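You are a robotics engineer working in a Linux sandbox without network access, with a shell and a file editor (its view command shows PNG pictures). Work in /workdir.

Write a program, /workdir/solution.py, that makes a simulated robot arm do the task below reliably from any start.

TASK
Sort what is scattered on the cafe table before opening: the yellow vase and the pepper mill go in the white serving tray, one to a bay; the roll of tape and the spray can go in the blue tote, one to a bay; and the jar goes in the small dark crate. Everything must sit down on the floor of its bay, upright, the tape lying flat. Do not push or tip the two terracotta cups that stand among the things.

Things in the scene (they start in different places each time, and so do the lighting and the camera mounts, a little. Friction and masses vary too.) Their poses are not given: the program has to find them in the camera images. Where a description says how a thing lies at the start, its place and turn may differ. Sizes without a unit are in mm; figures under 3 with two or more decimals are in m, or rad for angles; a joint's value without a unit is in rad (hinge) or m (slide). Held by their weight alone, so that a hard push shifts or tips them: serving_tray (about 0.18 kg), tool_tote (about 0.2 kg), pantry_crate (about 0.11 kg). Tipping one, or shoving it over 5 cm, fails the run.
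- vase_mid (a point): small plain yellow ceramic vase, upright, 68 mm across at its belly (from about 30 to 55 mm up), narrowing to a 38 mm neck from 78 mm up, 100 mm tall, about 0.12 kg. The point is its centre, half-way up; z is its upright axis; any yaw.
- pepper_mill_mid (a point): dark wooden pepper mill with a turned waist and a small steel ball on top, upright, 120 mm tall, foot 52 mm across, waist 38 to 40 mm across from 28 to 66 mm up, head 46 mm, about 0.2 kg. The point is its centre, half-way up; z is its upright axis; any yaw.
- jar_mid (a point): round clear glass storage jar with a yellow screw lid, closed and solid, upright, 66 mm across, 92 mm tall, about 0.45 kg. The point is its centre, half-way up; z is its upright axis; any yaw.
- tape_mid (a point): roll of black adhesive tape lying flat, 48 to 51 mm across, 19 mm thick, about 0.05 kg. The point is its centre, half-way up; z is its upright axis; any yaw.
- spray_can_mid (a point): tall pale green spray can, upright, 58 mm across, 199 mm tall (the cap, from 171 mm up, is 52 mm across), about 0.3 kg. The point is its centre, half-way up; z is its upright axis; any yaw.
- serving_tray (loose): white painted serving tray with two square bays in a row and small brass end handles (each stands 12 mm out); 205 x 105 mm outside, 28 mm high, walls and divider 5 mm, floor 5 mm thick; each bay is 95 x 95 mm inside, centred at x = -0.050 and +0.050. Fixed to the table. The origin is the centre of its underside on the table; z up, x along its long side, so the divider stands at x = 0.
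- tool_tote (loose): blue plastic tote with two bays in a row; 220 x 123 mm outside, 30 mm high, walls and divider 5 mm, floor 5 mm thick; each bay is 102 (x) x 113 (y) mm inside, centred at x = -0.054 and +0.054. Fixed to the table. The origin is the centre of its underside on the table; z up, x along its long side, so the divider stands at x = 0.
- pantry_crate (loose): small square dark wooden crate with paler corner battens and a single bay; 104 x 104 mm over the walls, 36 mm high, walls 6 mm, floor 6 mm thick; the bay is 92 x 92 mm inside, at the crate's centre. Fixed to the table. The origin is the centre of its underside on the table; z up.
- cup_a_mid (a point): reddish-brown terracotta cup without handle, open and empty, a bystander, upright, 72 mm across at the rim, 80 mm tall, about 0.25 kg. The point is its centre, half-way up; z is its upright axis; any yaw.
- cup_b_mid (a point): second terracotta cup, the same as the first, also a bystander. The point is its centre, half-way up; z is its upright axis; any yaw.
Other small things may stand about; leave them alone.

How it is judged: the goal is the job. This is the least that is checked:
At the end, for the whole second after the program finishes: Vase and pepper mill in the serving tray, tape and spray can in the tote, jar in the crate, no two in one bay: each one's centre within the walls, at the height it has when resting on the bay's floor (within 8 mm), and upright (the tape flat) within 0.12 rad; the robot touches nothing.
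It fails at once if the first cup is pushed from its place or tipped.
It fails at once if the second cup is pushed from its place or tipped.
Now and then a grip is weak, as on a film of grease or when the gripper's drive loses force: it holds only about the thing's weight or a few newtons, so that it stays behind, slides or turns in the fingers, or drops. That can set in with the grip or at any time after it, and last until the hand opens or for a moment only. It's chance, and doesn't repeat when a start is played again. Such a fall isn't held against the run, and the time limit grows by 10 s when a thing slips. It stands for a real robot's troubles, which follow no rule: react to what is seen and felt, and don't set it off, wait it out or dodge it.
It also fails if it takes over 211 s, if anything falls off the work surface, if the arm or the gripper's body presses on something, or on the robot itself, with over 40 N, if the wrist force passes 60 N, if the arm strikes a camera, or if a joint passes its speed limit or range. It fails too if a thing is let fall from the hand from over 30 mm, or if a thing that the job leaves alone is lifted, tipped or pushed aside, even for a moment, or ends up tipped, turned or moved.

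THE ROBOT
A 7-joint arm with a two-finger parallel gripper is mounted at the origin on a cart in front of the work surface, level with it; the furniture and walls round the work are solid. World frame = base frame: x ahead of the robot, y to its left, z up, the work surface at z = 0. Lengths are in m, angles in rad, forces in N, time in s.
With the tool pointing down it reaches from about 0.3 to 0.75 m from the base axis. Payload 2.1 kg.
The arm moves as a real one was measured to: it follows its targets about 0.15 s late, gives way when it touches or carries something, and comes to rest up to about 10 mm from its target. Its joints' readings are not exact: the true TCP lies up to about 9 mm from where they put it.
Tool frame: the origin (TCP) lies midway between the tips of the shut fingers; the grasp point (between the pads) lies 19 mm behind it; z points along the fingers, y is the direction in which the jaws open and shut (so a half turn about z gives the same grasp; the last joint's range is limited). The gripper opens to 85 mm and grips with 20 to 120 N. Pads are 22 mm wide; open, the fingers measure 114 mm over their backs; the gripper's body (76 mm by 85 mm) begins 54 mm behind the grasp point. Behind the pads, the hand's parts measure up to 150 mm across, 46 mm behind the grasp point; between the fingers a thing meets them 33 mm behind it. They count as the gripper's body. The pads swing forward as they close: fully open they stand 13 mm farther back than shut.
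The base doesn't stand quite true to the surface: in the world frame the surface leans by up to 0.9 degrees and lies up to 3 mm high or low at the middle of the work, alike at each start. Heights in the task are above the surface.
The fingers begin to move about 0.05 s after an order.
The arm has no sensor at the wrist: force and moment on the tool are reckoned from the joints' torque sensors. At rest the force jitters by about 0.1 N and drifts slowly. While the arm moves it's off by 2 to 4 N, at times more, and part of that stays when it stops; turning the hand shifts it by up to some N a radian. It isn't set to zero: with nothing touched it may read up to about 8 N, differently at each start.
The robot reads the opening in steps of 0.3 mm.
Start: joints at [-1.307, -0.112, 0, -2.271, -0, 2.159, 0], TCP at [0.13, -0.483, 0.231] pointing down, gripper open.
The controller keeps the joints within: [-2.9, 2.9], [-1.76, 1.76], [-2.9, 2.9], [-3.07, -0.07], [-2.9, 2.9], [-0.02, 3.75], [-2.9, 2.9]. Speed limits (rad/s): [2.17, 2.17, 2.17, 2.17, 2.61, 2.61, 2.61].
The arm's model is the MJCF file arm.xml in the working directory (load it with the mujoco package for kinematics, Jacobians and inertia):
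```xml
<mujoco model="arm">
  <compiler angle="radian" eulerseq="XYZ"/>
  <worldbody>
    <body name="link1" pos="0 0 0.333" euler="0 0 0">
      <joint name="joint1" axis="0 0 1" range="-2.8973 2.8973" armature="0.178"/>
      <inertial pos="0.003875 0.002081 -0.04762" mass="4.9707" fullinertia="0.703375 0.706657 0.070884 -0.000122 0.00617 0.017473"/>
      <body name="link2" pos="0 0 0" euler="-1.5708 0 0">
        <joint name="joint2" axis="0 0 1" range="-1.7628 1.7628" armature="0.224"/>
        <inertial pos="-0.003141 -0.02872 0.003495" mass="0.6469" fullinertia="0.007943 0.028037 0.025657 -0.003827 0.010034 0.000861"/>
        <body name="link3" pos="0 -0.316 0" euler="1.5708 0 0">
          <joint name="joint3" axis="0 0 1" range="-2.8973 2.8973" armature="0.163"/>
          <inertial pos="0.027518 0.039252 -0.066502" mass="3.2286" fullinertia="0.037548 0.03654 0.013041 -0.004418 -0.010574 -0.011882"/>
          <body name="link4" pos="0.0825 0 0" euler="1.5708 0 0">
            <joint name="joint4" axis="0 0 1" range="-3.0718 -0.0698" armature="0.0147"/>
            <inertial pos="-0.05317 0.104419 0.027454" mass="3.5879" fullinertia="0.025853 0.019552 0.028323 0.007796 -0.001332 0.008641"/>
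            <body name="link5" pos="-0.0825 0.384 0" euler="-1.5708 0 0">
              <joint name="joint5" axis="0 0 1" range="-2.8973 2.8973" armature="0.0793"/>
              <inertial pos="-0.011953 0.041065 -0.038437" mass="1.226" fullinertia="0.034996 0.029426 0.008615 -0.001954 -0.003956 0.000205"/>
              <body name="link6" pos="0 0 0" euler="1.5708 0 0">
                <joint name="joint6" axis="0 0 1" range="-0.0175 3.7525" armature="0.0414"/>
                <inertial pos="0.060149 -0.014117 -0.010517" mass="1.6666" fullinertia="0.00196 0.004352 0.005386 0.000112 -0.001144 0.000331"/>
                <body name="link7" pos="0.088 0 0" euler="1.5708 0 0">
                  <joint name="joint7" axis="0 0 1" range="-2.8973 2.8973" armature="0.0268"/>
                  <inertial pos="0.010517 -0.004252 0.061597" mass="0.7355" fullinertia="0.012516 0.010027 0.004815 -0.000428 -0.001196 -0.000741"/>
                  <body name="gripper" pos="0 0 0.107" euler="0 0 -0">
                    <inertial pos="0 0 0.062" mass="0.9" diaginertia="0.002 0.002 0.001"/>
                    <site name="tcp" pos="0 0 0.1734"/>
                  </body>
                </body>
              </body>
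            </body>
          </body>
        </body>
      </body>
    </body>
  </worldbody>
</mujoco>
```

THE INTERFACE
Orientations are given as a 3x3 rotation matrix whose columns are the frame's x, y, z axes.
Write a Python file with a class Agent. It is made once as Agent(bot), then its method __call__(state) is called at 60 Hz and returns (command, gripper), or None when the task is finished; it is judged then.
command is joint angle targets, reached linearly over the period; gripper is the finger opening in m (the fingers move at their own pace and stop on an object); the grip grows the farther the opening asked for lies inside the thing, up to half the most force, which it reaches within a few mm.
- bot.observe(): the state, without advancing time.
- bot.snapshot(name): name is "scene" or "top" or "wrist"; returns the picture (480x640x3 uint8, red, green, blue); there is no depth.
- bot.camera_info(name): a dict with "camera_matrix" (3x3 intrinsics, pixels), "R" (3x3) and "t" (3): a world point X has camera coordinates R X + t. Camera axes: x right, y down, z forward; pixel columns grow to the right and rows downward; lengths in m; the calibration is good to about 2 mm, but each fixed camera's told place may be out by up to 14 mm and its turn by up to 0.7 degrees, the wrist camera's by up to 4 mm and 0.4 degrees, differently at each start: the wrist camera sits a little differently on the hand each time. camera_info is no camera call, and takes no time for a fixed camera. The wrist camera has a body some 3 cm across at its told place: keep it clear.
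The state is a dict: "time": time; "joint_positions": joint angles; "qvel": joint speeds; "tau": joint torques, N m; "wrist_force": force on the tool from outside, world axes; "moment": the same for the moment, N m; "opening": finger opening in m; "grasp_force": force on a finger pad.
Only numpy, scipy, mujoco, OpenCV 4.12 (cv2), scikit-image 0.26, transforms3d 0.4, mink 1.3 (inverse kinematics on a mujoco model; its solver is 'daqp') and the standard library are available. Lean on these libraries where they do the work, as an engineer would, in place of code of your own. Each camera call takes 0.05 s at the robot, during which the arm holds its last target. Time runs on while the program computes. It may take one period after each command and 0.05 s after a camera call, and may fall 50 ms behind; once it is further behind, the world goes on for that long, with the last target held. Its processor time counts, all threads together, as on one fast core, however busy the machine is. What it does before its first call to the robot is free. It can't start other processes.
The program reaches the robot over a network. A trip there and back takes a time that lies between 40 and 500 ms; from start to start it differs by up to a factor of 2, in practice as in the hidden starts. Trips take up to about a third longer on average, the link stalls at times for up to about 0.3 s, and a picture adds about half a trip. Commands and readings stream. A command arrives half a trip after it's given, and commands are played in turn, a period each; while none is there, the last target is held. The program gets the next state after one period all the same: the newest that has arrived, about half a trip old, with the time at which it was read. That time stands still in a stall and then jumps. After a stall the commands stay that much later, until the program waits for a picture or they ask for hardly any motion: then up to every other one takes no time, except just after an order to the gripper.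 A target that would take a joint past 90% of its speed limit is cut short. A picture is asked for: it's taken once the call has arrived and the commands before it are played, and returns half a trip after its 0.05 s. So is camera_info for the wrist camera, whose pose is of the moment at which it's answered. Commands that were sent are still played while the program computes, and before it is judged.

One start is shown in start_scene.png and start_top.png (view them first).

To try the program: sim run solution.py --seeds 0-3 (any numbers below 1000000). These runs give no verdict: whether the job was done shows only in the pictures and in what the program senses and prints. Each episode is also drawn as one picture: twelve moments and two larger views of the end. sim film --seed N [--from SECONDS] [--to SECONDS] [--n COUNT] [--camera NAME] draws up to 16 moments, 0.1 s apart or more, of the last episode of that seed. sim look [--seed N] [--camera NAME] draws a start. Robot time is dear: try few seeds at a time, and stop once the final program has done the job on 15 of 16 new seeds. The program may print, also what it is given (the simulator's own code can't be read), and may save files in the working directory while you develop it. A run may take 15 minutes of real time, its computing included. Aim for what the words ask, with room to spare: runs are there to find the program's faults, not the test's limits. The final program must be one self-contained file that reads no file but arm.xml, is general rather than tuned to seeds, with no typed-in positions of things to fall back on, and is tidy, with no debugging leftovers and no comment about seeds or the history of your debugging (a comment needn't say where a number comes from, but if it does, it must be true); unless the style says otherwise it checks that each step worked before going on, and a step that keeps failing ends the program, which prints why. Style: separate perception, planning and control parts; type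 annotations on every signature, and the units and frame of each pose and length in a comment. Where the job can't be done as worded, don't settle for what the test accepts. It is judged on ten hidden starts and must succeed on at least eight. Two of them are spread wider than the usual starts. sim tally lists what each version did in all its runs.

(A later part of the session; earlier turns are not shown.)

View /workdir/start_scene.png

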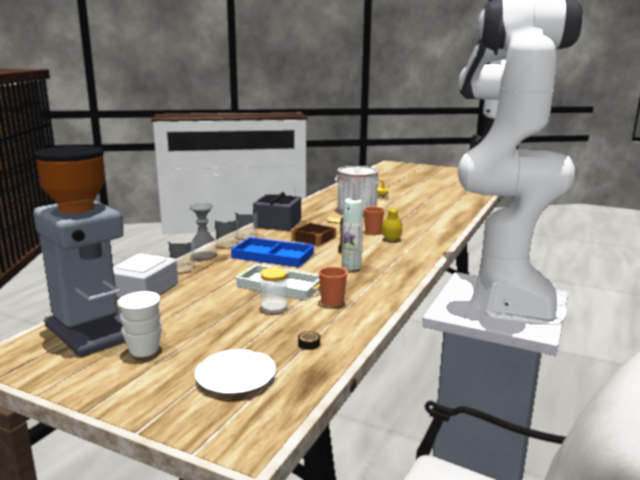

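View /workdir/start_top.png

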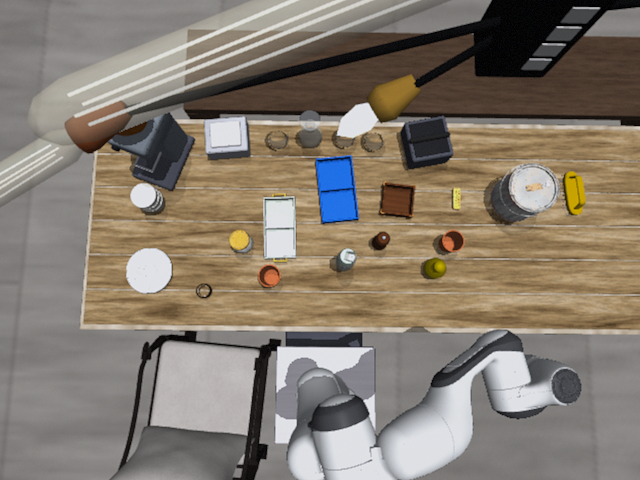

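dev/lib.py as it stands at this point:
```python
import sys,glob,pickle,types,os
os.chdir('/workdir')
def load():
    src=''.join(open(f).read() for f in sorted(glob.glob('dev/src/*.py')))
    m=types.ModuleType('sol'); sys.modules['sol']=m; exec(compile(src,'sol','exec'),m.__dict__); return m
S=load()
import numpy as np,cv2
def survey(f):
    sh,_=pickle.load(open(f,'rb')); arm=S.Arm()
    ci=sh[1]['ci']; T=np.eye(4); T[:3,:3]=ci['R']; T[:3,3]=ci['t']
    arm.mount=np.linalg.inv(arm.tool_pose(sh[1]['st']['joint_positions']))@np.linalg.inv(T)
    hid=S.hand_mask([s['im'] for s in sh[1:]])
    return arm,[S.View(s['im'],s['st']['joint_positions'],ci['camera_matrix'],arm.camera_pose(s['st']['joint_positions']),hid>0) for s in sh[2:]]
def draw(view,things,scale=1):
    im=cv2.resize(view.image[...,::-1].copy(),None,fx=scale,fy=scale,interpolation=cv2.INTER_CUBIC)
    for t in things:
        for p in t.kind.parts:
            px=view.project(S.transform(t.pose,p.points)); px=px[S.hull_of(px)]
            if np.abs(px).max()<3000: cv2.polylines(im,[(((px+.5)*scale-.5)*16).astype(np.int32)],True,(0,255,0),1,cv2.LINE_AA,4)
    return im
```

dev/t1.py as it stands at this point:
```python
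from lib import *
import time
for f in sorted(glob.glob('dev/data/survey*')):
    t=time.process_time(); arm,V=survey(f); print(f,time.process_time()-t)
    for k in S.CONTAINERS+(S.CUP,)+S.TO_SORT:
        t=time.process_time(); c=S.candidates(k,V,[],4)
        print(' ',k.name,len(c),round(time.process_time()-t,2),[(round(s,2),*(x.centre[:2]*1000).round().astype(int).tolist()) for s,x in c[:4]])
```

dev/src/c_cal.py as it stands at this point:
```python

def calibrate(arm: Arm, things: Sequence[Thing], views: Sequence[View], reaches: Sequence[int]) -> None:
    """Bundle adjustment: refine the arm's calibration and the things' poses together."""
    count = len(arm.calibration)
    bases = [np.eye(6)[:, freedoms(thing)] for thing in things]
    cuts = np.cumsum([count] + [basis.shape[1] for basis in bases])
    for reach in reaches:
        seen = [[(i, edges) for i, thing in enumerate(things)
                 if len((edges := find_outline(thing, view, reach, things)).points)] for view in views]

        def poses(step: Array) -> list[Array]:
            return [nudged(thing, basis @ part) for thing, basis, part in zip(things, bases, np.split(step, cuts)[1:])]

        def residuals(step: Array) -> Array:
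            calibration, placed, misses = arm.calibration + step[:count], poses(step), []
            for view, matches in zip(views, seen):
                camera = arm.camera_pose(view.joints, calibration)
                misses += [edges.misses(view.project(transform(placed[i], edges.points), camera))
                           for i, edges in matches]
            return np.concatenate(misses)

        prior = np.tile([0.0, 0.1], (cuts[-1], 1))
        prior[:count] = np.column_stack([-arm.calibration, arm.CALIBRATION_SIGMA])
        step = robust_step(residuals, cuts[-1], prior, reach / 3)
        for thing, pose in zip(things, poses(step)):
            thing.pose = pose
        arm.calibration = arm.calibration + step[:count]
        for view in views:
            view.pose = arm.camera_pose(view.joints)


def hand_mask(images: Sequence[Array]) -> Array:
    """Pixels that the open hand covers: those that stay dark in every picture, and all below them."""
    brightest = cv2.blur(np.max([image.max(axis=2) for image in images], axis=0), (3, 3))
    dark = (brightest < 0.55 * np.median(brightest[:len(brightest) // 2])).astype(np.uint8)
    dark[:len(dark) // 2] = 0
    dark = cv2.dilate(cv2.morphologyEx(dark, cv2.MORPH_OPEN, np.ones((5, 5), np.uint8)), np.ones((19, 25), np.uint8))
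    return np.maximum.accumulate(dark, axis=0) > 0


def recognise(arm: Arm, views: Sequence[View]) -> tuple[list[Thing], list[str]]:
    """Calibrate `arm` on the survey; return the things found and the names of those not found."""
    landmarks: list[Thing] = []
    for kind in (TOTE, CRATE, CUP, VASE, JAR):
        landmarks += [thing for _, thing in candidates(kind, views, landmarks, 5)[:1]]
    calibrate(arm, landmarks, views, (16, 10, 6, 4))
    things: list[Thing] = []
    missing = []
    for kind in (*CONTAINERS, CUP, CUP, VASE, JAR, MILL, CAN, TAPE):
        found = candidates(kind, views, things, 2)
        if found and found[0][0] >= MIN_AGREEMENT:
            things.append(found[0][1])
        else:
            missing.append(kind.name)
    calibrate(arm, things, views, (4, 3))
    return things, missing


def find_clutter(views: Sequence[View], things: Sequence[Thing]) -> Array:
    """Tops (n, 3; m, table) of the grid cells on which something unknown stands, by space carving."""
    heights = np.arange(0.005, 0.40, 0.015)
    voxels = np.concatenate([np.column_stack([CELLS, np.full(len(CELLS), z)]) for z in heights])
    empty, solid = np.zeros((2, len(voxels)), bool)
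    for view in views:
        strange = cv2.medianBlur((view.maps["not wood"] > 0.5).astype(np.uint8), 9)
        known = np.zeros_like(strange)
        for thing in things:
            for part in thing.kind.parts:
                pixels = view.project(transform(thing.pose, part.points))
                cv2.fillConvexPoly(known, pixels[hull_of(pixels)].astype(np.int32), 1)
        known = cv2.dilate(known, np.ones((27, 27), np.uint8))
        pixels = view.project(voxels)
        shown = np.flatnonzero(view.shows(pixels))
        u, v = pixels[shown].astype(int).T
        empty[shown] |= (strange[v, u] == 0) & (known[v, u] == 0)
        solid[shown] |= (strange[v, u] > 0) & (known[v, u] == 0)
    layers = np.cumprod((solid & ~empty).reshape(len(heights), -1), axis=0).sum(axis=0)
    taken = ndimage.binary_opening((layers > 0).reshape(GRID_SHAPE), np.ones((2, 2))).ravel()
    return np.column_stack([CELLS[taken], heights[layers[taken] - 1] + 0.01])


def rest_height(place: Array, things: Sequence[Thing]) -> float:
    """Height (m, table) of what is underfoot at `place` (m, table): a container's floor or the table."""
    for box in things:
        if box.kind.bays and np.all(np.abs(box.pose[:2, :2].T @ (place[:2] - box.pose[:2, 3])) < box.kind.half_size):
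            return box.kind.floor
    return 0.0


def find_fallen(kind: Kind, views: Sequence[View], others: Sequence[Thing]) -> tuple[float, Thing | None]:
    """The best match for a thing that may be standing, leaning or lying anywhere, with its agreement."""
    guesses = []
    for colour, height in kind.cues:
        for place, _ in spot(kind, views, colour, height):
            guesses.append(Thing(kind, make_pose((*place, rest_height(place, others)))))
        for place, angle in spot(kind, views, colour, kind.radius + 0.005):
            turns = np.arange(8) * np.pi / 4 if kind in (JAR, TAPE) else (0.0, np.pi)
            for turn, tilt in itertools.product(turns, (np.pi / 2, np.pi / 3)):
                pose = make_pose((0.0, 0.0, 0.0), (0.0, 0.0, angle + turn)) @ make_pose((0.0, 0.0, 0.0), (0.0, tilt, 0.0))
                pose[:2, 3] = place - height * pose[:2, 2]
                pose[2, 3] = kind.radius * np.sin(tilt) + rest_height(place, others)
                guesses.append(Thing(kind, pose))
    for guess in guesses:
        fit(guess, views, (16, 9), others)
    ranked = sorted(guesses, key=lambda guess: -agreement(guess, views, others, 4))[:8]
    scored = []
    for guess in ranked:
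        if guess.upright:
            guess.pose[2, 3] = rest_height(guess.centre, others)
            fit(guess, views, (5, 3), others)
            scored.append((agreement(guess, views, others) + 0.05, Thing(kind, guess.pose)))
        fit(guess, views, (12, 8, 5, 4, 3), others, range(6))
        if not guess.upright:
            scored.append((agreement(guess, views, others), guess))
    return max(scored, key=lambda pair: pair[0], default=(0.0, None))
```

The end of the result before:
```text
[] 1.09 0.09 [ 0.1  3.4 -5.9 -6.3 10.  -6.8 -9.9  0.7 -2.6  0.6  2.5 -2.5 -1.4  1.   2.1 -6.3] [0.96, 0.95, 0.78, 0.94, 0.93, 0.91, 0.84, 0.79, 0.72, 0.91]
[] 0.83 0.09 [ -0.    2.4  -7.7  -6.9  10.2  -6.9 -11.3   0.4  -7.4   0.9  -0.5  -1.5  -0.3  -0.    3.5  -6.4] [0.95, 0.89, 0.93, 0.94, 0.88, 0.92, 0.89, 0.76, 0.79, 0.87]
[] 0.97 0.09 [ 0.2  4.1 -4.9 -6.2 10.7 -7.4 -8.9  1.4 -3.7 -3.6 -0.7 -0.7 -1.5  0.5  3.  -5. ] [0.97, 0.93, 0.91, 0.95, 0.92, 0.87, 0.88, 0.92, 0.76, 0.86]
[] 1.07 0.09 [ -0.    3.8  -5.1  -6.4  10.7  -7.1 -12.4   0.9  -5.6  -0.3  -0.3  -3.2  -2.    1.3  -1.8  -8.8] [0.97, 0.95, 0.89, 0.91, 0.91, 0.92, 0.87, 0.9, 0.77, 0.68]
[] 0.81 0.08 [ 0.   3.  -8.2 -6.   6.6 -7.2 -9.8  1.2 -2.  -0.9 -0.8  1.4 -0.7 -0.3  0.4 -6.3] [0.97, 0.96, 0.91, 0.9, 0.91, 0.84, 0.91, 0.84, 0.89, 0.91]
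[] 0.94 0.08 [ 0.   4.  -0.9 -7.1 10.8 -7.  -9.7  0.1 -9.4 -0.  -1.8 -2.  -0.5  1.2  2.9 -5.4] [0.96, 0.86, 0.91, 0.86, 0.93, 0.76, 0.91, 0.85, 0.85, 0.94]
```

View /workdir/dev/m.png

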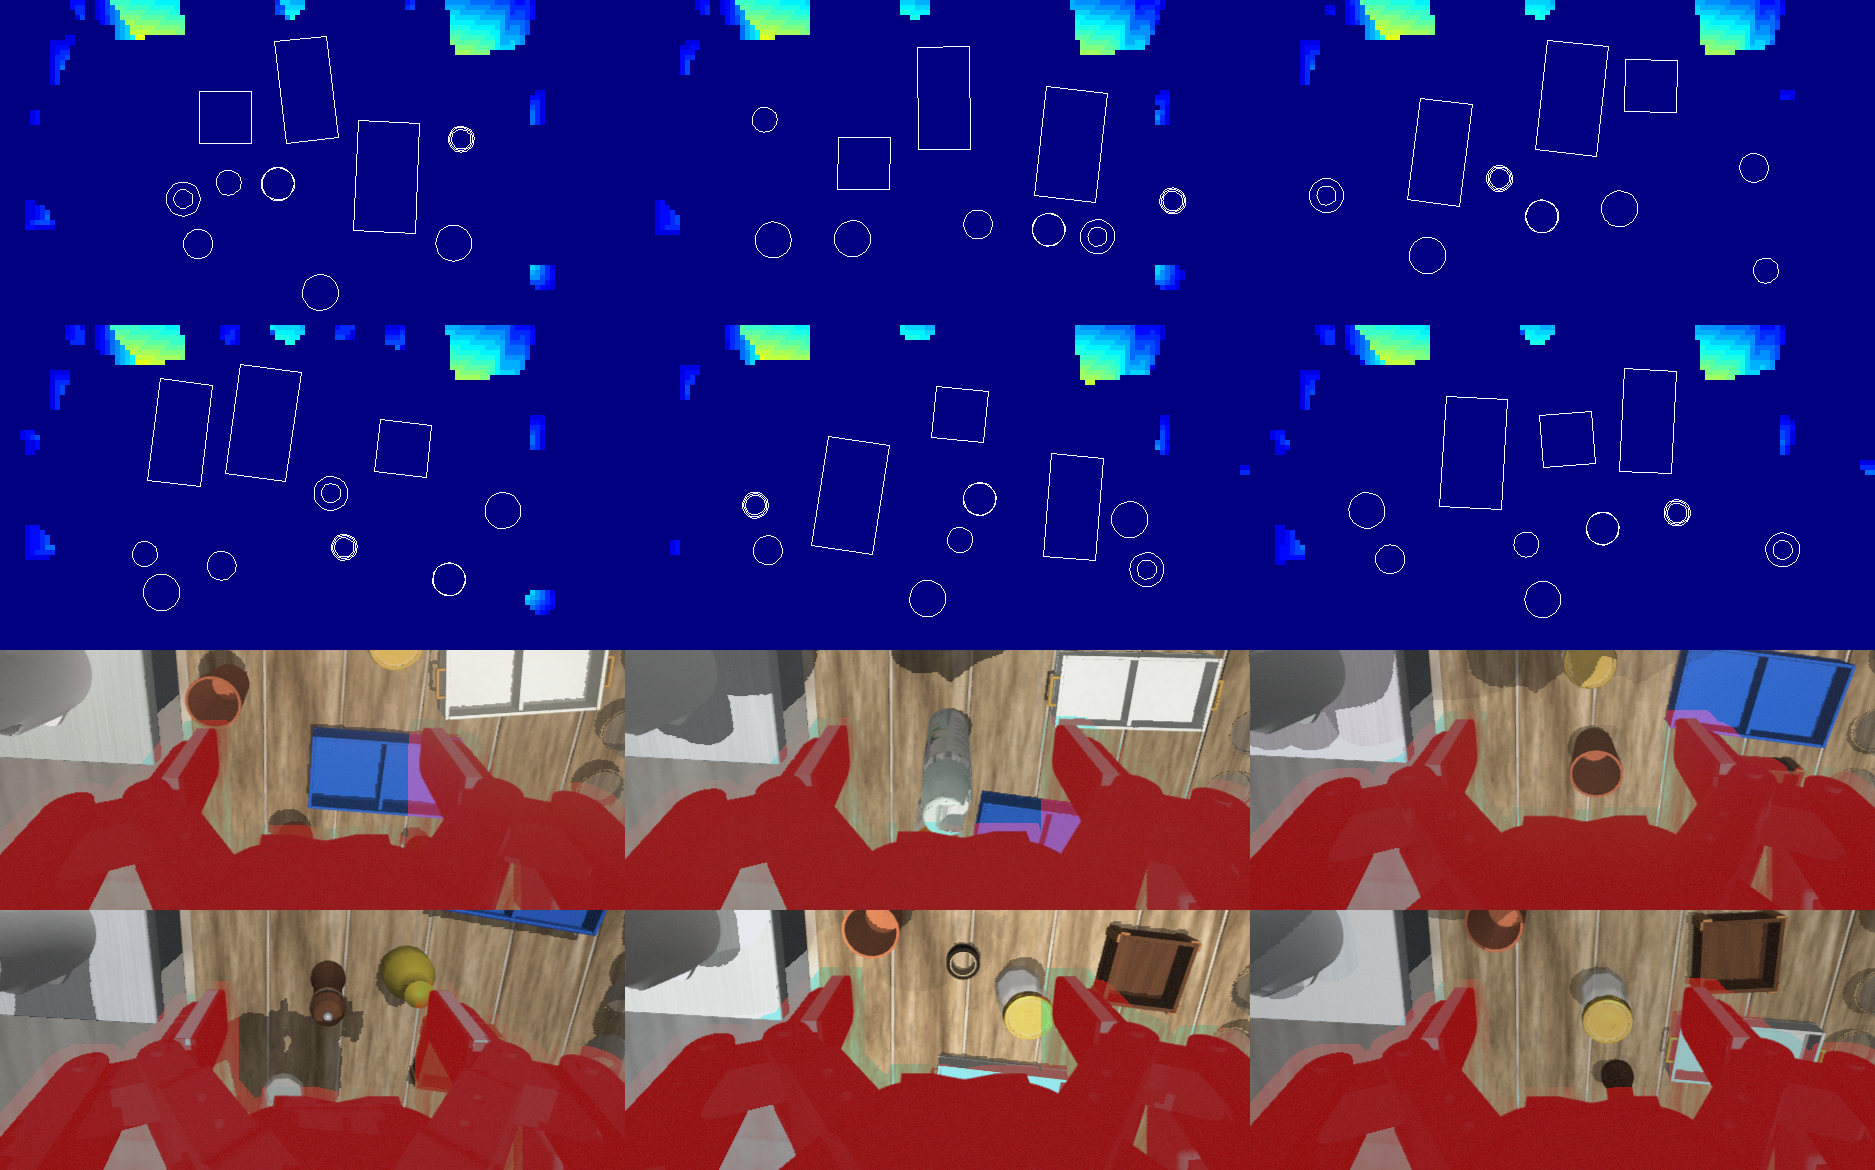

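```bash
cd /workdir; sed -i 's/heights = np.arange(0.005, 0.40, 0.015)/heights = np.arange(0.005, 0.14, 0.015)/' dev/src/c_cal.py
cat > dev/src/d_plan.py <<'EOF'

# ======================================================================================
# Planning: clearances, the choice of grips and bays, routes and trajectories
# ======================================================================================

RATE = 60.0  # commands per second
FULL_OPENING = 0.085
FINGER_ROOM = 0.024  # m by which the jaws are opened wider than the thing
GOOD_CLEARANCE = 0.015  # m between the hand and anything else that counts as ample
TRAVEL_HEIGHT = 0.235  # m, table: TCP height at which the empty hand clears the tallest thing
REACH = (0.27, 0.78)  # m from the base axis within which routes stay
YAW_RANGE = 2.7  # rad by which the last joint may turn either way
JOINT_SPEED = np.array([1.3, 1.3, 1.3, 1.3, 1.6, 1.6, 1.9])  # rad/s


def elbow_up(stance: Array) -> Array:
    """Joints (rad) from which to solve for a stance."""
    bearing = np.arctan2(stance[1], stance[0])
    return np.array([bearing, 0.2, 0.0, -2.1, 0.0, 2.3, bearing - stance[3]])


def reachable(arm: Arm, stance: Array) -> bool:
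    """Whether the arm can take the stance, well away from a stretched elbow or wrist."""
    joints = arm.solve(stance_pose(stance), elbow_up(stance))
    return joints is not None and joints[3] < -0.6 and abs(joints[4]) < 1.9 and 0.5 < joints[5] < 2.95


def open_for(kind: Kind) -> float:
    """Finger opening (m) with which to approach and leave a thing."""
    return min(FULL_OPENING, kind.grip_width + FINGER_ROOM)


def hand_boxes(opening: float) -> Array:
    """Boxes (n, 2, 3) that hold the hand: low and high corners (m, tool)."""
    half = opening / 2
    boxes = [((-0.011, -half - 0.015, -0.045), (0.011, half + 0.015, 0.0)),  # pads
             ((-0.020, -half - 0.025, -0.060), (0.020, half + 0.025, -0.038)),  # finger links
             ((-0.020, -0.075, -0.120), (0.020, 0.075, -0.055)),  # knuckles
             ((-0.038, -0.043, -0.175), (0.038, 0.043, -0.073)),  # body
             ((-0.090, -0.014, -0.165), (-0.038, 0.026, -0.122)),  # camera
             ((-0.048, -0.048, -0.230), (0.048, 0.048, -0.170)),  # flange
             ((0.025, 0.025, -0.230), (0.072, 0.072, -0.180)),  # the flange's lug
             ((-0.075, -0.075, -0.340), (0.075, 0.075, -0.220))]  # wrist
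    return np.array(boxes)


def box_corners(boxes: Array) -> Array:
    """The corners (8 n, 3) of boxes (n, 2, 3)."""
    return np.concatenate([list(itertools.product(*box.T)) for box in boxes])


def surface_points(thing: Thing) -> Array:
    """Points (m, table) that stand for a thing as an obstacle: its walls' tops or its round sides."""
    kind = thing.kind
    if kind.bays:
        x, y = np.array(kind.half_size) - 0.002
        across = (-x, x) if len(kind.bays) == 1 else (-x, 0.0, x)
        points = [(a, b, kind.height) for a in across for b in np.linspace(-y, y, 15)]
        points += [(a, b, kind.height) for a in np.linspace(-x, x, 25) for b in (-y, y)]
        if kind is TRAY:  # its handles
            points += [(a, b, kind.height) for a in (-x - 0.014, x + 0.014) for b in np.linspace(-0.025, 0.025, 6)]
        return transform(thing.pose, np.array(points))
    levels = np.linspace(0.0, 1000 * kind.height, int(kind.height / 0.02) + 2)
    return transform(thing.pose, turned("", *((z, 2000 * kind.radius) for z in levels)).points[::2])


def clearance(stance: Array, opening: float, obstacles: Array) -> float:
    """Least distance (m) from the hand at a stance, or on its way in along the fingers, to obstacle points."""
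    pose = stance_pose(stance)
    boxes = hand_boxes(opening)
    lowest = transform(pose, box_corners(boxes[1:]))[:, 2].min()
    boxes[:, 0, 2] = -1.0
    points = transform(np.linalg.inv(pose), obstacles)[:, None]
    gaps = np.maximum(boxes[:, 0] - points, points - boxes[:, 1])
    distances = np.linalg.norm(np.maximum(gaps, 0.0), axis=2) + np.minimum(gaps.max(axis=2), 0.0)
    return float(distances.min(initial=lowest))


@dataclass
class Job:
    """How one thing is to be moved."""
    thing: Thing
    pick: Array  # stance at which it is gripped
    place: Array  # stance at which it is let go
    hang: float  # m from the TCP down to its underside when it is upright
    target: Array  # m, table: where its underside's centre is to be
    clearance: float  # m, the least at either stance


def bay_centres(box: Thing) -> list[Array]:
    """Centres (m, table) of the floors of a container's bays, the farthest from the robot first."""
    centres = [transform(box.pose, np.array([x, 0.0, box.kind.floor])) for x in box.kind.bays]
    return sorted(centres, key=lambda centre: -np.linalg.norm(centre))


def in_bay(thing: Thing, box: Thing, centre: Array) -> bool:
    """Whether a thing stands upright between the walls of the bay at `centre` (m, table)."""
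    half_bay = np.array(box.kind.half_size) / (len(box.kind.bays), 1) - 0.004
    offset = box.pose[:2, :2].T @ (thing.centre - centre)[:2]
    return thing.upright and bool(np.all(np.abs(offset) < half_bay - thing.kind.radius + 0.008))


def grips(thing: Thing) -> list[tuple[Array, float, Array]]:
    """Ways to grip a thing: the stance, the hand's pitch once the thing is upright, and where the
    TCP then is from the thing's underside (m, along the hand's heading and up).

    A fallen thing is gripped near its top by a tilted hand, which rights it by tilting the other way.
    """
    kind, axis = thing.kind, thing.pose[:3, 2]
    if thing.upright:
        tcp = thing.pose[:3, 3] + (0.0, 0.0, kind.grip_height)
        return [(np.array([*tcp, yaw, 0.0]), 0.0, np.array([0.0, kind.grip_height])) for yaw in yaws_at(tcp)]
    tilt, lean = np.arccos(axis[2]), np.arctan2(axis[1], axis[0])
    options = []
    for yaw, side in ((lean + k * np.pi, (-1) ** k) for k in range(-2, 3)):
        for pitch in side * np.unique(np.minimum(tilt, np.radians([35.0, 45.0, 55.0]))):
            final = pitch - side * tilt
            fingers = np.array([-np.sin(final), -np.cos(final)])
            offset = np.array([0.0, kind.grip_height + 0.019 + 0.005 * abs(np.sin(final))]) + 0.016 * fingers
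            tcp = thing.pose[:3, 3] + offset[1] * axis
            tcp += offset[0] * np.array([np.cos(yaw) * axis[2], np.sin(yaw) * axis[2], -side * np.sin(tilt)])
            if abs(yaw - np.arctan2(tcp[1], tcp[0])) < YAW_RANGE + 0.5:
                options.append((np.array([*tcp, yaw, pitch]), final, offset))
    return options


def yaws_at(place: Array) -> Array:
    """The hand headings (rad) that are tried at `place` (m, table)."""
    return np.arctan2(place[1], place[0]) + np.linspace(-YAW_RANGE, YAW_RANGE, 41)


def plan_job(arm: Arm, thing: Thing, target: Array, obstacles: Array, yaw_now: float) -> Job | None:
    """The best way to move `thing` to `target` (m, table): clear of `obstacles` first, with little turning second."""
    def rated(stances: Sequence[Array]) -> Array:
        near = obstacles[np.linalg.norm(obstacles[:, :2] - stances[0][:2], axis=1) < (0.35 if stances[0][4] else 0.15)]
        return np.array([clearance(stance, open_for(thing.kind), near) for stance in stances])

    def usable(stance: Array) -> bool:
        return reachable(arm, stance) and reachable(arm, at_height(stance, stance[2] + 0.07))

    options = grips(thing)
    places: dict[float, tuple[list[Array], Array]] = {}
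    jobs = []
    for (pick, pitch, (ahead, up)), room in zip(options, rated([option[0] for option in options])):
        if pitch not in places:
            stances = [np.array([*(target + (ahead * np.cos(yaw), ahead * np.sin(yaw), up)), yaw, pitch])
                       for yaw in yaws_at(target)]
            places[pitch] = stances, rated(stances)
        for place, space in zip(*places[pitch]):
            turning = abs(pick[3] - yaw_now) + abs(place[3] - pick[3])
            rating = sum(min(gap, 0.03) + 3 * min(gap, GOOD_CLEARANCE) for gap in (room, space)) - 0.004 * turning
            jobs.append((rating, Job(thing, pick, place, up, target, min(room, space))))
    checked: dict[int, bool] = {}
    for _, job in sorted(jobs, key=lambda pair: -pair[0]):
        for stance in (job.pick, job.place):
            if id(stance) not in checked:
                checked[id(stance)] = usable(stance)
        if checked[id(job.pick)] and checked[id(job.place)]:
            return job
    return None


def cell_of(place: Array) -> Array:
    """Grid indices (..., 2) of places (m, table)."""
    return np.clip(np.round((place[..., :2] - WORK_AREA[0]) / CELL).astype(int), 0, np.array(GRID_SHAPE) - 1)


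def carry_route(job: Job, obstacles: Array) -> list[Array]:
    """Stances of a level route from above the pick to above the place, low and round the tall things."""
    tops = np.zeros(GRID_SHAPE, np.float32)
    np.maximum.at(tops, tuple(cell_of(obstacles).T), obstacles[:, 2])
    tilted = stance_pose(np.array([0.0, 0.0, 0.0, 0.0, job.place[4]]))
    corners = transform(tilted, box_corners(hand_boxes(job.thing.kind.grip_width)[:-1]))
    tiers = {(round(float(np.hypot(x, y)) / CELL) + 1, round(z, 2) - 0.015) for x, y, z in corners}
    tiers.add((round((job.thing.kind.radius + 0.018) / CELL), -job.hang - 0.025))
    needed = np.full(GRID_SHAPE, job.hang + CRATE.height + 0.025)
    for radius, above_tcp in tiers:
        disc = (np.hypot(*np.indices((2 * radius + 1,) * 2) - radius) <= radius).astype(np.uint8)
        needed = np.maximum(needed, cv2.dilate(tops, disc) - above_tcp)
    distance = np.linalg.norm(CELLS, axis=1).reshape(GRID_SHAPE)
    outside = (distance < REACH[0]) | (distance > REACH[1])
    ends = [tuple(cell_of(stance)) for stance in (job.pick, job.place)]
    direct = np.linalg.norm(job.place[:2] - job.pick[:2])
    height = max(needed[ends[0]], needed[ends[1]], job.pick[2] + 0.03)
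    while True:
        blocked = needed > height + 1e-6
        room = ndimage.distance_transform_edt(~blocked) if blocked.any() else np.full(GRID_SHAPE, np.inf)
        cost = 1.0 + 4.0 * np.exp(-room / 2.5) + 20.0 * outside + 1e4 * blocked
        cells, total = route_through_array(cost, *ends)
        if total * CELL < 2.0 * direct + 0.5 or not blocked.any():
            break
        height += 0.02
    bends = cv2.approxPolyDP(np.array(cells, np.float32), 0.8, False)[1:-1, 0]
    path = np.array([job.pick[:2], *(WORK_AREA[0] + CELL * bends), job.place[:2]])
    lengths = np.cumsum([0.0, *np.linalg.norm(np.diff(path, axis=0), axis=1) + 1e-6])
    yaws = np.interp(lengths, (0.0, lengths[-1]), (job.pick[3], job.place[3]))
    return [np.array([*place, height, yaw, job.place[4]]) for place, yaw in zip(path, yaws)]


def trajectory(arm: Arm, joints: Array, stances: Sequence[Array], speed: float) -> Array:
    """Joints (rad), one row per period, along straight lines through `stances` at up to `speed` (m/s).

    `joints` belong to the first stance. Starts, stops and corners are rounded off.
    """
    times, rows = [0.0], [joints]
    for start, end in itertools.pairwise(stances):
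        distance, turn = np.linalg.norm((end - start)[:3]), np.abs(end - start)[3:].max()
        count = int(max(distance / 0.02, turn / 0.1)) + 1
        for stance in np.linspace(start, end, count + 1)[1:]:
            solved = arm.solve(stance_pose(stance), rows[-1])
            if solved is None:
                raise StepFailed(f"the arm cannot reach {np.round(stance, 2)}")
            tilting = abs(end[4] - start[4]) / count / 0.7
            times.append(times[-1] + max(distance / count / speed, tilting, *np.abs(solved - rows[-1]) / JOINT_SPEED))
            rows.append(solved)
    window = np.hanning(int(RATE * min(0.25 + speed, 0.6)))
    ticks = np.arange(1 - len(window), int(RATE * times[-1]) + len(window) + 1) / RATE
    return np.column_stack([np.convolve(np.interp(ticks, times, column), window / window.sum(), "valid")
                            for column in np.transpose(rows)])

EOF
cat > dev/src/e_ctrl.py <<'EOF'

# ======================================================================================
# Control: following trajectories, feeling for contact, gripping
# ======================================================================================

ALL_AXES = np.ones(6)
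NOT_DOWN = np.array([1.0, 1.0, 0.0, 1.0, 1.0, 1.0])
NO_AXES = np.zeros(6)


class Controller:
    """Turns moves into commands.

    The arm is compliant and stops short of its targets, so a slow integrator, the trim, is added
    to the goal until the measured tool pose agrees with it.
    """

    TRIM_LIMIT = np.array([0.015] * 3 + [0.06] * 3)  # m and rad, table axes

    def __init__(self, arm: Arm, state: State, trip: float) -> None:
        """`trip` is the network's round trip (s)."""
        self.arm = arm
        self.state = state
        self.delay = trip + 0.2  # s from a command to the reading of its effect
        self.joints = np.array(state["joint_positions"])  # rad, the goal without the trim
        self.command = self.joints.copy()
        self.opening = FULL_OPENING
        self.trim = np.zeros(6)
        self.goals: deque[Array] = deque(maxlen=int(RATE * (self.delay + 0.35)))
        self.forces: deque[Array] = deque([state["wrist_force"]], maxlen=6)

    @property
    def pose(self) -> Array:
        """The measured tool pose."""
        return self.arm.tool_pose(self.state["joint_positions"])

    @property
    def stance(self) -> Array:
        """The stance that the hand is told to take."""
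        pose = self.arm.tool_pose(self.joints)
        yaw, rough = np.arctan2(pose[0, 1], -pose[1, 1]), self.joints[0] - self.joints[6]
        yaw += 2 * np.pi * np.round((rough - yaw) / (2 * np.pi))
        return np.array([*pose[:3, 3], yaw, np.arcsin(-pose[2, 0])])

    @property
    def force(self) -> Array:
        """The wrist force (N, table axes) over the last tenth of a second, with its unknown bias."""
        return np.mean(self.forces, axis=0)

    def tick(self, trimmed: Array) -> Steps:
        """Give one command, and integrate the error on the axes that `trimmed` marks."""
        goal, pose = self.arm.tool_pose(self.joints), self.pose
        self.goals.append(goal)
        # Lagging somewhere between an old goal and the present one is no error.
        error = np.median([pose_error(goal, pose), pose_error(self.goals[0], pose), np.zeros(6)], axis=0)
        self.trim = np.clip(self.trim + trimmed * error * 0.6 / (self.delay * RATE), -self.TRIM_LIMIT, self.TRIM_LIMIT)
        aim = make_pose((0.0, 0.0, 0.0), self.trim[3:]) @ goal
        aim[:3, 3] = goal[:3, 3] + self.trim[:3]
        solved = self.arm.solve(aim, self.joints)
        self.command += np.clip((self.joints if solved is None else solved) - self.command,
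                                -1.2 * JOINT_SPEED / RATE, 1.2 * JOINT_SPEED / RATE)
        yield self.command.copy(), self.opening
        self.forces.append(self.state["wrist_force"])

    def wait(self, seconds: float) -> Steps:
        """Hold the command."""
        for _ in range(int(RATE * seconds)):
            yield from self.tick(NO_AXES)

    def move(self, stances: Sequence[Array], speed: float, trimmed: Array = ALL_AXES,
             stop: Callable[[], bool] = lambda: False) -> Steps:
        """Go through `stances` at up to `speed` (m/s). Return True if `stop` cut the move short."""
        rows = trajectory(self.arm, self.joints, [self.stance, *stances], speed)
        for index, self.joints in enumerate(rows):
            yield from self.tick(trimmed)
            if stop():
                braking = index + np.cumsum(np.linspace(1.0, 0.0, int(RATE * min(speed, 0.25)) + 2)[1:])
                for moment in braking:
                    self.joints = np.array([np.interp(moment, np.arange(len(rows)), column) for column in rows.T])
                    yield from self.tick(NO_AXES)
                return True
        return False

    def rest(self) -> Steps:
        """Wait until the arm has stopped."""
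        yield from self.wait(self.delay - 0.1)
        for _ in range(int(RATE)):
            if np.abs(self.state["qvel"]).max() < 0.012:
                return
            yield from self.tick(NO_AXES)

    def settle(self, tolerance: float, trimmed: Array = ALL_AXES) -> Steps:
        """Trim until the TCP is within `tolerance` (m) of the goal and the hand is true, for 2 s at most."""
        for _ in range(int(2 * RATE)):
            error = trimmed * pose_error(self.arm.tool_pose(self.joints), self.pose)
            if (np.linalg.norm(error[:3]) < tolerance and np.linalg.norm(error[3:5]) < 6 * tolerance
                    and np.abs(self.state["qvel"]).max() < 0.04):
                return
            yield from self.tick(trimmed)

    def set_fingers(self, opening: float, speed: float = 0.06) -> Steps:
        """Move the fingers towards `opening` (m) at `speed` (m/s) and wait for the reading."""
        start = min(self.state["opening"], FULL_OPENING)
        for self.opening in np.linspace(start, opening, int(RATE * abs(opening - start) / speed) + 2):
            yield from self.tick(NO_AXES)
        yield from self.wait(self.delay)

    def pressing(self, threshold: float) -> Callable[[], bool]:
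        """A test of whether the hand is pushed up by over `threshold` (N) more than it is now."""
        baseline = self.force[2]
        return lambda: self.force[2] - baseline > threshold

    def touch_down(self, stance: Array, weight: float) -> Steps:
        """Lower the held thing of `weight` (N) until it is borne; `stance` is where that is expected.

        Return how far (m) above the expected height it came to rest.
        """
        borne, still_borne = self.pressing(weight + 3.5), self.pressing(0.5 * weight + 2.5)
        for height, speed in ((0.010, 0.05), (-0.016, 0.018)):
            while (yield from self.move([at_height(stance, stance[2] + height)], speed, NOT_DOWN, borne)):
                yield from self.wait(self.delay)
                if still_borne():
                    return self.pose[2, 3] - stance[2]
        yield from self.wait(self.delay)
        return self.pose[2, 3] - stance[2]

    def ease_off(self) -> Steps:
        """Take the goal back up to where the hand is, so that it no longer presses."""
        yield from self.move([at_height(self.stance, self.pose[2, 3] - 0.002)], 0.05, NO_AXES)

EOF
cat > dev/src/f_task.py <<'EOF'

# ======================================================================================
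# The task
# ======================================================================================

# Stances from which the wrist camera sees the whole work area, from two sides.
SURVEY = [np.array([x, y, z, side * np.pi / 2, 0.0]) for x, y, z, side in (
    (0.41, -0.39, 0.34, -1), (0.42, -0.15, 0.34, -1), (0.42, 0.10, 0.34, -1), (0.42, 0.34, 0.34, -1),
    (0.48, 0.38, 0.32, 1), (0.57, 0.14, 0.32, 1), (0.57, -0.10, 0.32, 1), (0.51, -0.33, 0.32, 1))]
MAX_ATTEMPTS = 4  # for each thing
GRAVITY = 9.81


class Agent:
    """Runs the task as a coroutine that gives one command per call."""

    def __init__(self, bot: Any) -> None:
        self.bot = bot
        self.arm = Arm()
        before = bot.observe()
        info = bot.camera_info("wrist")
        state = bot.observe()
        camera = np.eye(4)
        camera[:3, :3], camera[:3, 3] = info["R"].T, -info["R"].T @ info["t"]
        self.arm.mount = np.linalg.inv(self.arm.tool_pose(state["joint_positions"])) @ camera
        self.intrinsics = np.array(info["camera_matrix"])
        self.control = Controller(self.arm, state, float(np.clip(state["time"] - before["time"], 0.15, 0.6)))
        self.hidden = np.zeros((480, 640), bool)
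        self.things: list[Thing] = []
        self.clutter = np.empty((0, 3))  # m, table
        self.steps = self.run()

    def __call__(self, state: State) -> Command | None:
        self.control.state = state
        return next(self.steps, None)

    def report(self, message: str) -> None:
        """Print a line of progress."""
        print(f"{self.control.state['time']:6.1f} s  {message}")

    # ---- what is where

    def find(self, name: str) -> Thing:
        """The thing of that name."""
        return next(thing for thing in self.things if thing.kind.name == name)

    def others(self, thing: Thing) -> list[Thing]:
        """Everything known but `thing`."""
        return [other for other in self.things if other is not thing]

    def obstacles(self, thing: Thing) -> Array:
        """Points (m, table) of all that must not be touched while `thing` is moved."""
        return np.concatenate([self.clutter, *map(surface_points, self.others(thing))])

    def is_sorted(self, thing: Thing) -> bool:
        """Whether a thing stands in a bay of its container."""
        box = self.find(thing.kind.home)
        return any(in_bay(thing, box, centre) for centre in bay_centres(box))

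    def next_job(self, waiting: Sequence[Thing]) -> Job:
        """The first waiting thing that can be moved with ample clearance, or else the least cramped."""
        jobs = []
        for thing in waiting:
            obstacles = self.obstacles(thing)
            for centre in bay_centres(self.find(thing.kind.home)):
                if any(np.linalg.norm((other.centre - centre)[:2]) < 0.06
                       for other in self.others(thing) if not other.kind.bays):
                    continue
                job = plan_job(self.arm, thing, centre, obstacles, self.control.stance[3])
                if job and job.clearance > 0.009:
                    return job
                jobs += [job] if job else []
        job = max(jobs, key=lambda option: option.clearance, default=None)
        if job is None or job.clearance < -0.006:
            raise StepFailed(f"no free way to move the {' or the '.join(thing.kind.name for thing in waiting)}")
        return job

    # ---- looking

    def picture(self) -> Steps:
        """Return a wrist picture and the joint readings (rad) that go with it, once the arm is at rest."""
        yield from self.control.rest()
        image = self.bot.snapshot("wrist")
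        return image, np.array(self.bot.observe()["joint_positions"])

    def view(self, image: Array, joints: Array) -> View:
        """A picture with the camera's pose for joint readings (rad)."""
        return View(image, joints, self.intrinsics, self.arm.camera_pose(joints), self.hidden)

    def look(self) -> Steps:
        """Return the view from here."""
        return self.view(*(yield from self.picture()))

    def travel(self, stance: Array) -> Steps:
        """Take the open hand over everything to a stance."""
        control = self.control
        start = control.stance
        waypoints = [at_height(start, max(start[2], TRAVEL_HEIGHT))]
        over = at_height(stance, max(stance[2], TRAVEL_HEIGHT))
        middle = (waypoints[0] + over) / 2
        if np.linalg.norm(middle[:2]) < 0.33:  # swing round the base
            middle[:2] *= 0.35 / np.linalg.norm(middle[:2])
        if start[2] < TRAVEL_HEIGHT - 0.02:
            yield from control.move(waypoints, 0.3)
        control.opening = FULL_OPENING
        yield from control.move([middle, over], 0.45)
        if stance[2] < TRAVEL_HEIGHT:
            yield from control.move([stance], 0.3)

    def survey(self) -> Steps:
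        """Look over the whole table, calibrate, and find everything."""
        pictures = []
        for stance in SURVEY:
            yield from self.control.move([stance], 0.5)
            pictures.append((yield from self.picture()))
        self.hidden = hand_mask([image for image, _ in pictures])
        views = [self.view(*picture) for picture in pictures]
        self.things, missing = recognise(self.arm, views)
        if missing:
            raise StepFailed(f"could not find the {' or the '.join(missing)}")
        self.clutter = find_clutter(views, self.things)
        self.control.goals.clear()

    def confirm(self, thing: Thing, view: View) -> bool:
        """Refine a thing's pose in `view`; False, with the pose unchanged, if it is not there."""
        trial = Thing(thing.kind, thing.pose)
        others = self.others(thing)
        fit(trial, [view], (16, 8, 4), others)
        score = agreement(trial, [view], others, 3)
        self.report(f"DBG confirm {thing.kind.name} {score:.2f} {np.round(1000 * (trial.centre - thing.centre), 1)}")
        if score < MIN_AGREEMENT:
            return False
        thing.pose = trial.pose
        return True

    def search(self, thing: Thing) -> Steps:
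        """Find a thing that is not where it should be, looking near the hand first and then all over."""
        here = self.control.stance
        outward = here[:2] / np.linalg.norm(here[:2])
        centre = outward * np.clip(np.linalg.norm(here[:2]), 0.38, 0.62)
        bearing = np.arctan2(outward[1], outward[0])
        nearby = [np.array([*(centre + along * outward + aside * outward[::-1] * (-1, 1)), 0.29, bearing + turn, 0.0])
                  for along, aside, turn in ((0.05, -0.08, 0.0), (0.05, 0.08, 0.0), (-0.04, 0.0, 0.0))]
        others = self.others(thing)
        for stances in (nearby, SURVEY):
            views = []
            for stance in stances:
                yield from self.travel(stance)
                views.append((yield from self.look()))
            score, found = find_fallen(thing.kind, views, others)
            self.report(f"DBG search {score:.2f} {found and found.centre.round(3)} {found and found.pose[:3, 2].round(2)}")
            if found and score >= MIN_AGREEMENT:
                thing.pose = found.pose
                for other in others:
                    if agreement(other, views, self.things) > 0.1:
                        fit(other, views, (14, 8, 4), self.things)
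                return
        raise StepFailed(f"lost sight of the {thing.kind.name}")

    # ---- handling

    def pick(self, job: Job) -> Steps:
        """Check the thing's place from above, reach down and grip it."""
        control, thing = self.control, job.thing
        if thing.upright:
            yield from self.travel(at_height(job.pick, max(TRAVEL_HEIGHT, thing.kind.height + 0.05)))
            before = thing.centre
            if not self.confirm(thing, (yield from self.look())):
                raise StepFailed("it is not where it was seen")
            job.pick[:2] += (thing.centre - before)[:2]
        back = np.array([*-stance_pose(job.pick)[:3, 2], 0.0, 0.0])
        if not thing.upright:
            yield from self.travel(job.pick + 0.10 * back)
        control.opening = open_for(thing.kind)
        blocked = control.pressing(9.0)
        depth = thing.kind.height - thing.kind.grip_height
        for stance, speed in ((job.pick + (depth + 0.012) * back, 0.25), (job.pick, 0.07)):
            if (yield from control.move([stance], speed, stop=blocked)):
                raise StepFailed("the hand met something on its way down")
            yield from control.settle(0.002)
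        self.report(f"DBG at pick {np.round(1000 * pose_error(stance_pose(job.pick), control.pose), 1)}")
        yield from control.set_fingers(thing.kind.grip_width - 0.012)
        width = control.state["opening"]
        self.report(f"DBG grip {width:.4f} {control.state['grasp_force']:.1f}")
        if not -0.009 < width - thing.kind.grip_width < 0.012:
            raise StepFailed(f"the fingers closed to {1000 * width:.0f} mm")

    def carry(self, job: Job) -> Steps:
        """Lift the gripped thing and take it to above its bay."""
        control = self.control
        route = carry_route(job, self.obstacles(job.thing))
        self.report(f"DBG route {np.round(route, 3).tolist()}")

        def lost() -> bool:
            return control.state["opening"] < job.thing.kind.grip_width - 0.0105

        lifted = at_height(control.stance, route[0][2])
        if (yield from control.move([lifted], 0.15, stop=lost)):
            raise StepFailed("it slipped out as it was lifted")
        yield from self.picture()
        if (yield from control.move(route, 0.22, stop=lost)):
            raise StepFailed("it was dropped on the way")
        yield from control.settle(0.002)
        yield from self.picture()
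        if lost():
            raise StepFailed("it was dropped over the bay")

    def place(self, job: Job) -> Steps:
        """Set the thing down by touch, let go, and check by eye that it stands in its bay."""
        control, thing = self.control, job.thing
        if control.stance[2] > job.place[2] + 0.07:
            yield from control.move([at_height(job.place, job.place[2] + 0.06)], 0.15)
            yield from control.settle(0.002)
        gap = yield from control.touch_down(job.place, thing.kind.mass * GRAVITY)
        self.report(f"DBG touch {1000 * gap:.1f} {np.round(1000 * pose_error(stance_pose(job.place), control.pose), 1)}")
        yield from control.ease_off()
        yield from control.set_fingers(open_for(thing.kind))
        thing.pose = make_pose(job.target)
        yield from self.withdraw(thing)
        if not (self.confirm(thing, (yield from self.look())) and self.is_sorted(thing)):
            raise StepFailed("it does not stand in its bay")

    def withdraw(self, thing: Thing) -> Steps:
        """Back the hand away from a thing along the fingers and rise to where it can be seen."""
        control = self.control
        clear = control.stance - 0.055 * np.array([*control.pose[:3, 2], 0.0, 0.0])
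        above = at_height(clear, max(TRAVEL_HEIGHT, clear[2], thing.kind.height + 0.045))
        yield from control.move([clear, above] if abs(clear[4]) > 0.1 else [above], 0.25)
        control.opening = FULL_OPENING
        if abs(clear[4]) > 0.1:
            yield from control.move([np.array([*thing.centre[:2], *above[2:4], 0.0])], 0.25)
        yield from control.wait(0.1)

    def sort(self) -> Steps:
        """Move the things one by one until all stand in their bays."""
        attempts = dict.fromkeys(TO_SORT, 0)
        while waiting := [thing for kind in TO_SORT if not self.is_sorted(thing := self.find(kind.name))]:
            job = self.next_job(waiting)
            kind = job.thing.kind
            attempts[kind] += 1
            self.report(f"DBG job {kind.name} {job.pick.round(3)} {job.place.round(3)} {job.clearance:.3f}")
            try:
                yield from self.pick(job)
                yield from self.carry(job)
                yield from self.place(job)
                self.report(f"the {kind.name} stands in the {kind.home}")
            except StepFailed as failure:
                self.report(f"trouble with the {kind.name}: {failure}")
                yield from self.control.set_fingers(open_for(kind))
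                yield from self.withdraw(job.thing)
                if attempts[kind] >= MAX_ATTEMPTS:
                    raise StepFailed(f"the {kind.name} failed {MAX_ATTEMPTS} times") from failure
                yield from self.search(job.thing)

    def run(self) -> Steps:
        """The whole task."""
        try:
            yield from self.survey()
            yield from self.sort()
            self.report("done: all five things stand in their bays")
        except StepFailed as failure:
            self.report(f"giving up: {failure}")
        yield from self.control.rest()
EOF
cat > dev/tail.py <<'EOF'


import pickle as _pk, time as _tm, traceback as _tb
_A=Agent
class Agent(_A):
    def __init__(s,bot):
        s.log=[]; s.pics=[]; s.msgs=[]; super().__init__(bot); print('delay',s.control.delay)
    def report(s,m):
        s.msgs.append((s.control.state['time'],m)); super().report(m)
    def picture(s):
        r=yield from super().picture(); s.pics.append((s.control.state['time'],*r,s.control.state['opening'],[(t.kind.name,t.pose.copy()) for t in s.things])); return r
    def save(s):
        n=f'dev/data/run_{int(_tm.time()*1000)}.pkl'; print(n,(s.arm.calibration*1e3).round(1).tolist())
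        _pk.dump(dict(log=s.log,pics=s.pics,msgs=s.msgs,cal=s.arm.calibration,mount=s.arm.mount,K=s.intrinsics,hidden=s.hidden,clutter=s.clutter),open(n,'wb'))
    def __call__(s,st):
        try: r=super().__call__(st)
        except Exception: print(_tb.format_exc()); r=None
        if r is None: s.save()
        else: s.log.append((dict(st),r,s.control.joints.copy(),s.control.trim.copy()))
        return r
EOF
cat > dev/build.sh <<'EOF'
cd /workdir; cat dev/src/*.py dev/tail.py > dev/logged.py
EOF
sh dev/build.sh
cat > dev/t5.py <<'EOF'
from lib import *
import time
np.set_printoptions(linewidth=200,suppress=True)
for n,f in enumerate(sorted(glob.glob('dev/data/survey*'))):
    arm,V=survey(f); T,miss=S.recognise(arm,V)
    A=S.Agent.__new__(S.Agent); A.arm=arm; A.things=T; A.clutter=S.find_clutter(V,T)
    A.control=S.Controller(arm,dict(joint_positions=V[-1].joints,wrist_force=np.zeros(3)),.15)
    while w:=[t for k in S.TO_SORT if not A.is_sorted(t:=A.find(k.name))]:
        t=time.process_time(); j=A.next_job(w); r=S.carry_route(j,A.obstacles(j.thing))
        tr=S.trajectory(arm,arm.solve(S.stance_pose(j.pick),S.elbow_up(j.pick)),[j.pick]+r+[j.place],.22); A.control.joints=tr[-1]
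        print(n,j.thing.kind.name,j.pick.round(2),j.place.round(2),round(j.clearance,3),len(r),round(r[0][2]-j.hang,3),len(tr)//6/10,round(time.process_time()-t,2))
        j.thing.pose=S.make_pose(j.target)
EOF
OMP_NUM_THREADS=1 python dev/t5.py
```

```text
0 tape [0.5  0.17 0.   1.54 0.  ] [ 0.56 -0.15  0.01  2.44  0.  ] 0.012 5 0.073 3.2 0.03
0 jar [0.5  0.07 0.05 2.43 0.  ] [0.63 0.17 0.06 2.43 0.  ] 0.022 3 0.061 1.8 0.02
Traceback (most recent call last):
  File "/workdir/dev/t5.py", line 10, in <module>
    tr=S.trajectory(arm,arm.solve(S.stance_pose(j.pick),S.elbow_up(j.pick)),[j.pick]+r+[j.place],.22); A.control.joints=tr[-1]
  File "sol", line 777, in trajectory
sol.StepFailed: the arm cannot reach [0.5  0.09 0.15 3.01 0.  ]
```

```bash
cd /workdir; python - <<'EOF'
p='dev/src/d_plan.py'; s=open(p).read()
s=s.replace('''        for stance in np.linspace(start, end, count + 1)[1:]:
''','''        line = np.linspace(start, end, count + 1)
        line[:, 3] += bearing(line) - np.linspace(bearing(start), bearing(end), count + 1)  # last joint turns evenly
        for stance in line[1:]:
''')
s=s.replace('''def elbow_up(stance: Array) -> Array:
    """Joints (rad) from which to solve for a stance."""
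    bearing = np.arctan2(stance[1], stance[0])
    return np.array([bearing, 0.2, 0.0, -2.1, 0.0, 2.3, bearing - stance[3]])
''','''def bearing(place: Array) -> Array:
    """Heading (rad) from the base axis to places (m, table) or stances."""
    return np.arctan2(place[..., 1], place[..., 0])


def elbow_up(stance: Array) -> Array:
    """Joints (rad) from which to solve for a stance."""
    return np.array([bearing(stance), 0.2, 0.0, -2.1, 0.0, 2.3, bearing(stance) - stance[3]])
''')
s=s.replace("np.arctan2(tcp[1], tcp[0])","bearing(tcp)").replace("np.arctan2(place[1], place[0]) + np.lin","bearing(place) + np.lin")
s=s.replace('''    yaws = np.interp(lengths, (0.0, lengths[-1]), (job.pick[3], job.place[3]))
''','''    turns = [stance[3] - bearing(stance) for stance in (job.pick, job.place)]
    yaws = bearing(path) + np.interp(lengths, (0.0, lengths[-1]), turns)
''')
s=s.replace("abs(place[3] - pick[3])\n","abs(place[3] - pick[3]) + 2 * abs(place[3] - bearing(place))\n")
s=s.replace("YAW_RANGE = 2.7","YAW_RANGE = 2.6")
open(p,'w').write(s)
p='dev/src/f_task.py'; s=open(p).read()
s=s.replace("        bearing = np.arctan2(outward[1], outward[0])\n","").replace("bearing + turn","bearing(here) + turn")
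open(p,'w').write(s)
EOF
OMP_NUM_THREADS=1 python dev/t5.py; sh dev/build.sh
```

```text
0 tape [0.5  0.17 0.   1.62 0.  ] [ 0.56 -0.15  0.01  0.65  0.  ] 0.012 5 0.073 3.2 0.04
0 jar [0.5  0.07 0.05 0.4  0.  ] [0.63 0.17 0.06 0.27 0.  ] 0.022 3 0.061 1.8 0.03
0 vase [0.47 0.26 0.08 3.11 0.  ] [0.73 0.02 0.08 0.02 0.  ] 0.022 5 0.074 3.1 0.03
0 pepper mill [ 0.59 -0.3   0.08  0.05  0.  ] [0.64 0.01 0.08 0.01 0.  ] 0.048 3 0.061 2.4 0.03
0 spray can [ 0.38  0.23  0.16 -0.23  0.  ] [ 0.46 -0.15  0.16 -0.31  0.  ] 0.104 3 0.061 2.8 0.03
1 tape [ 0.63  0.35  0.   -0.8   0.  ] [ 0.63 -0.27  0.01 -0.8   0.  ] 0.013 4 0.061 3.8 0.03
1 jar [ 0.41 -0.22  0.05 -1.15  0.  ] [0.54 0.15 0.06 0.27 0.  ] 0.022 5 0.061 3.5 0.03
1 vase [ 0.39 -0.32  0.08  0.1   0.  ] [ 0.72 -0.01  0.08 -0.02  0.  ] 0.057 6 0.061 3.1 0.03
1 pepper mill [ 0.46 -0.47  0.08 -0.01  0.  ] [ 0.62 -0.01  0.08 -0.02  0.  ] 0.049 6 0.061 3.3 0.03
1 spray can [ 0.42 -0.08  0.16 -0.45  0.  ] [ 0.52 -0.26  0.16 -0.46  0.  ] 0.131 3 0.061 2.0 0.02
2 tape [ 0.32 -0.41  0.    0.66  0.  ] [ 0.72 -0.02  0.01  0.62  0.  ] 0.012 8 0.061 3.7 0.03
2 jar [0.43 0.04 0.05 0.1  0.  ] [ 0.69 -0.18  0.06 -0.25  0.  ] 0.022 6 0.061 2.6 0.03
2 vase [ 0.47  0.47  0.08 -0.13  0.  ] [0.61 0.24 0.08 0.37 0.  ] 0.057 4 0.061 2.3 0.03
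2 pepper mill [0.51 0.13 0.08 0.37 0.  ] [0.51 0.25 0.08 0.46 0.  ] 0.033 4 0.061 1.6 0.03
2 spray can [ 0.53 -0.38  0.16  0.02  0.  ] [ 0.61 -0.01  0.16 -0.02  0.  ] 0.115 5 0.061 2.7 0.03
3 tape [0.41 0.34 0.   0.43 0.  ] [0.72 0.09 0.01 0.52 0.  ] 0.01 5 0.061 2.9 0.03
3 jar [ 0.36 -0.27  0.05 -0.26  0.  ] [ 0.62 -0.18  0.06 -0.29  0.  ] 0.022 4 0.061 2.3 0.03
3 vase [ 0.53 -0.04  0.08 -0.2   0.  ] [0.7  0.26 0.08 0.35 0.  ] 0.05 4 0.061 2.6 0.03
3 pepper mill [ 0.42 -0.06  0.08  0.37  0.  ] [0.6  0.27 0.08 0.42 0.  ] 0.035 4 0.061 2.8 0.03
3 spray can [0.38 0.18 0.16 0.18 0.  ] [0.62 0.11 0.16 0.17 0.  ] 0.086 3 0.061 2.2 0.03
4 tape [ 0.44 -0.04  0.   -0.36  0.  ] [0.58 0.17 0.01 0.54 0.  ] 0.012 4 0.065 2.2 0.03
4 jar [ 0.52 -0.08  0.05 -0.03  0.  ] [ 0.69 -0.05  0.06 -0.07  0.  ] 0.022 3 0.061 1.8 0.02
4 vase [ 0.38 -0.42  0.08 -0.45  0.  ] [ 0.55 -0.28  0.08 -0.46  0.  ] 0.034 6 0.061 2.7 0.03
4 pepper mill [0.5  0.36 0.08 3.23 0.  ] [ 0.45 -0.27  0.08 -0.54  0.  ] 0.025 9 0.076 4.3 0.03
4 spray can [ 0.41  0.34  0.16 -0.48  0.  ] [0.47 0.18 0.16 0.37 0.  ] 0.131 3 0.061 1.8 0.02
5 tape [0.43 0.07 0.   0.69 0.  ] [0.66 0.17 0.01 0.65 0.  ] 0.012 4 0.061 2.2 0.03
5 jar [ 0.46 -0.08  0.05  0.09  0.  ] [ 0.64 -0.01  0.06 -0.02  0.  ] 0.022 3 0.061 1.9 0.03
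5 vase [ 0.42 -0.44  0.08 -0.16  0.  ] [ 0.72 -0.17  0.08 -0.24  0.  ] 0.053 3 0.061 2.8 0.03
5 pepper mill [ 0.49 -0.23  0.08 -0.31  0.  ] [ 0.62 -0.17  0.08 -0.26  0.  ] 0.047 3 0.061 1.7 0.03
5 spray can [ 0.4   0.34  0.16 -0.19  0.  ] [0.55 0.18 0.16 0.31 0.  ] 0.086 4 0.061 2.1 0.03
```

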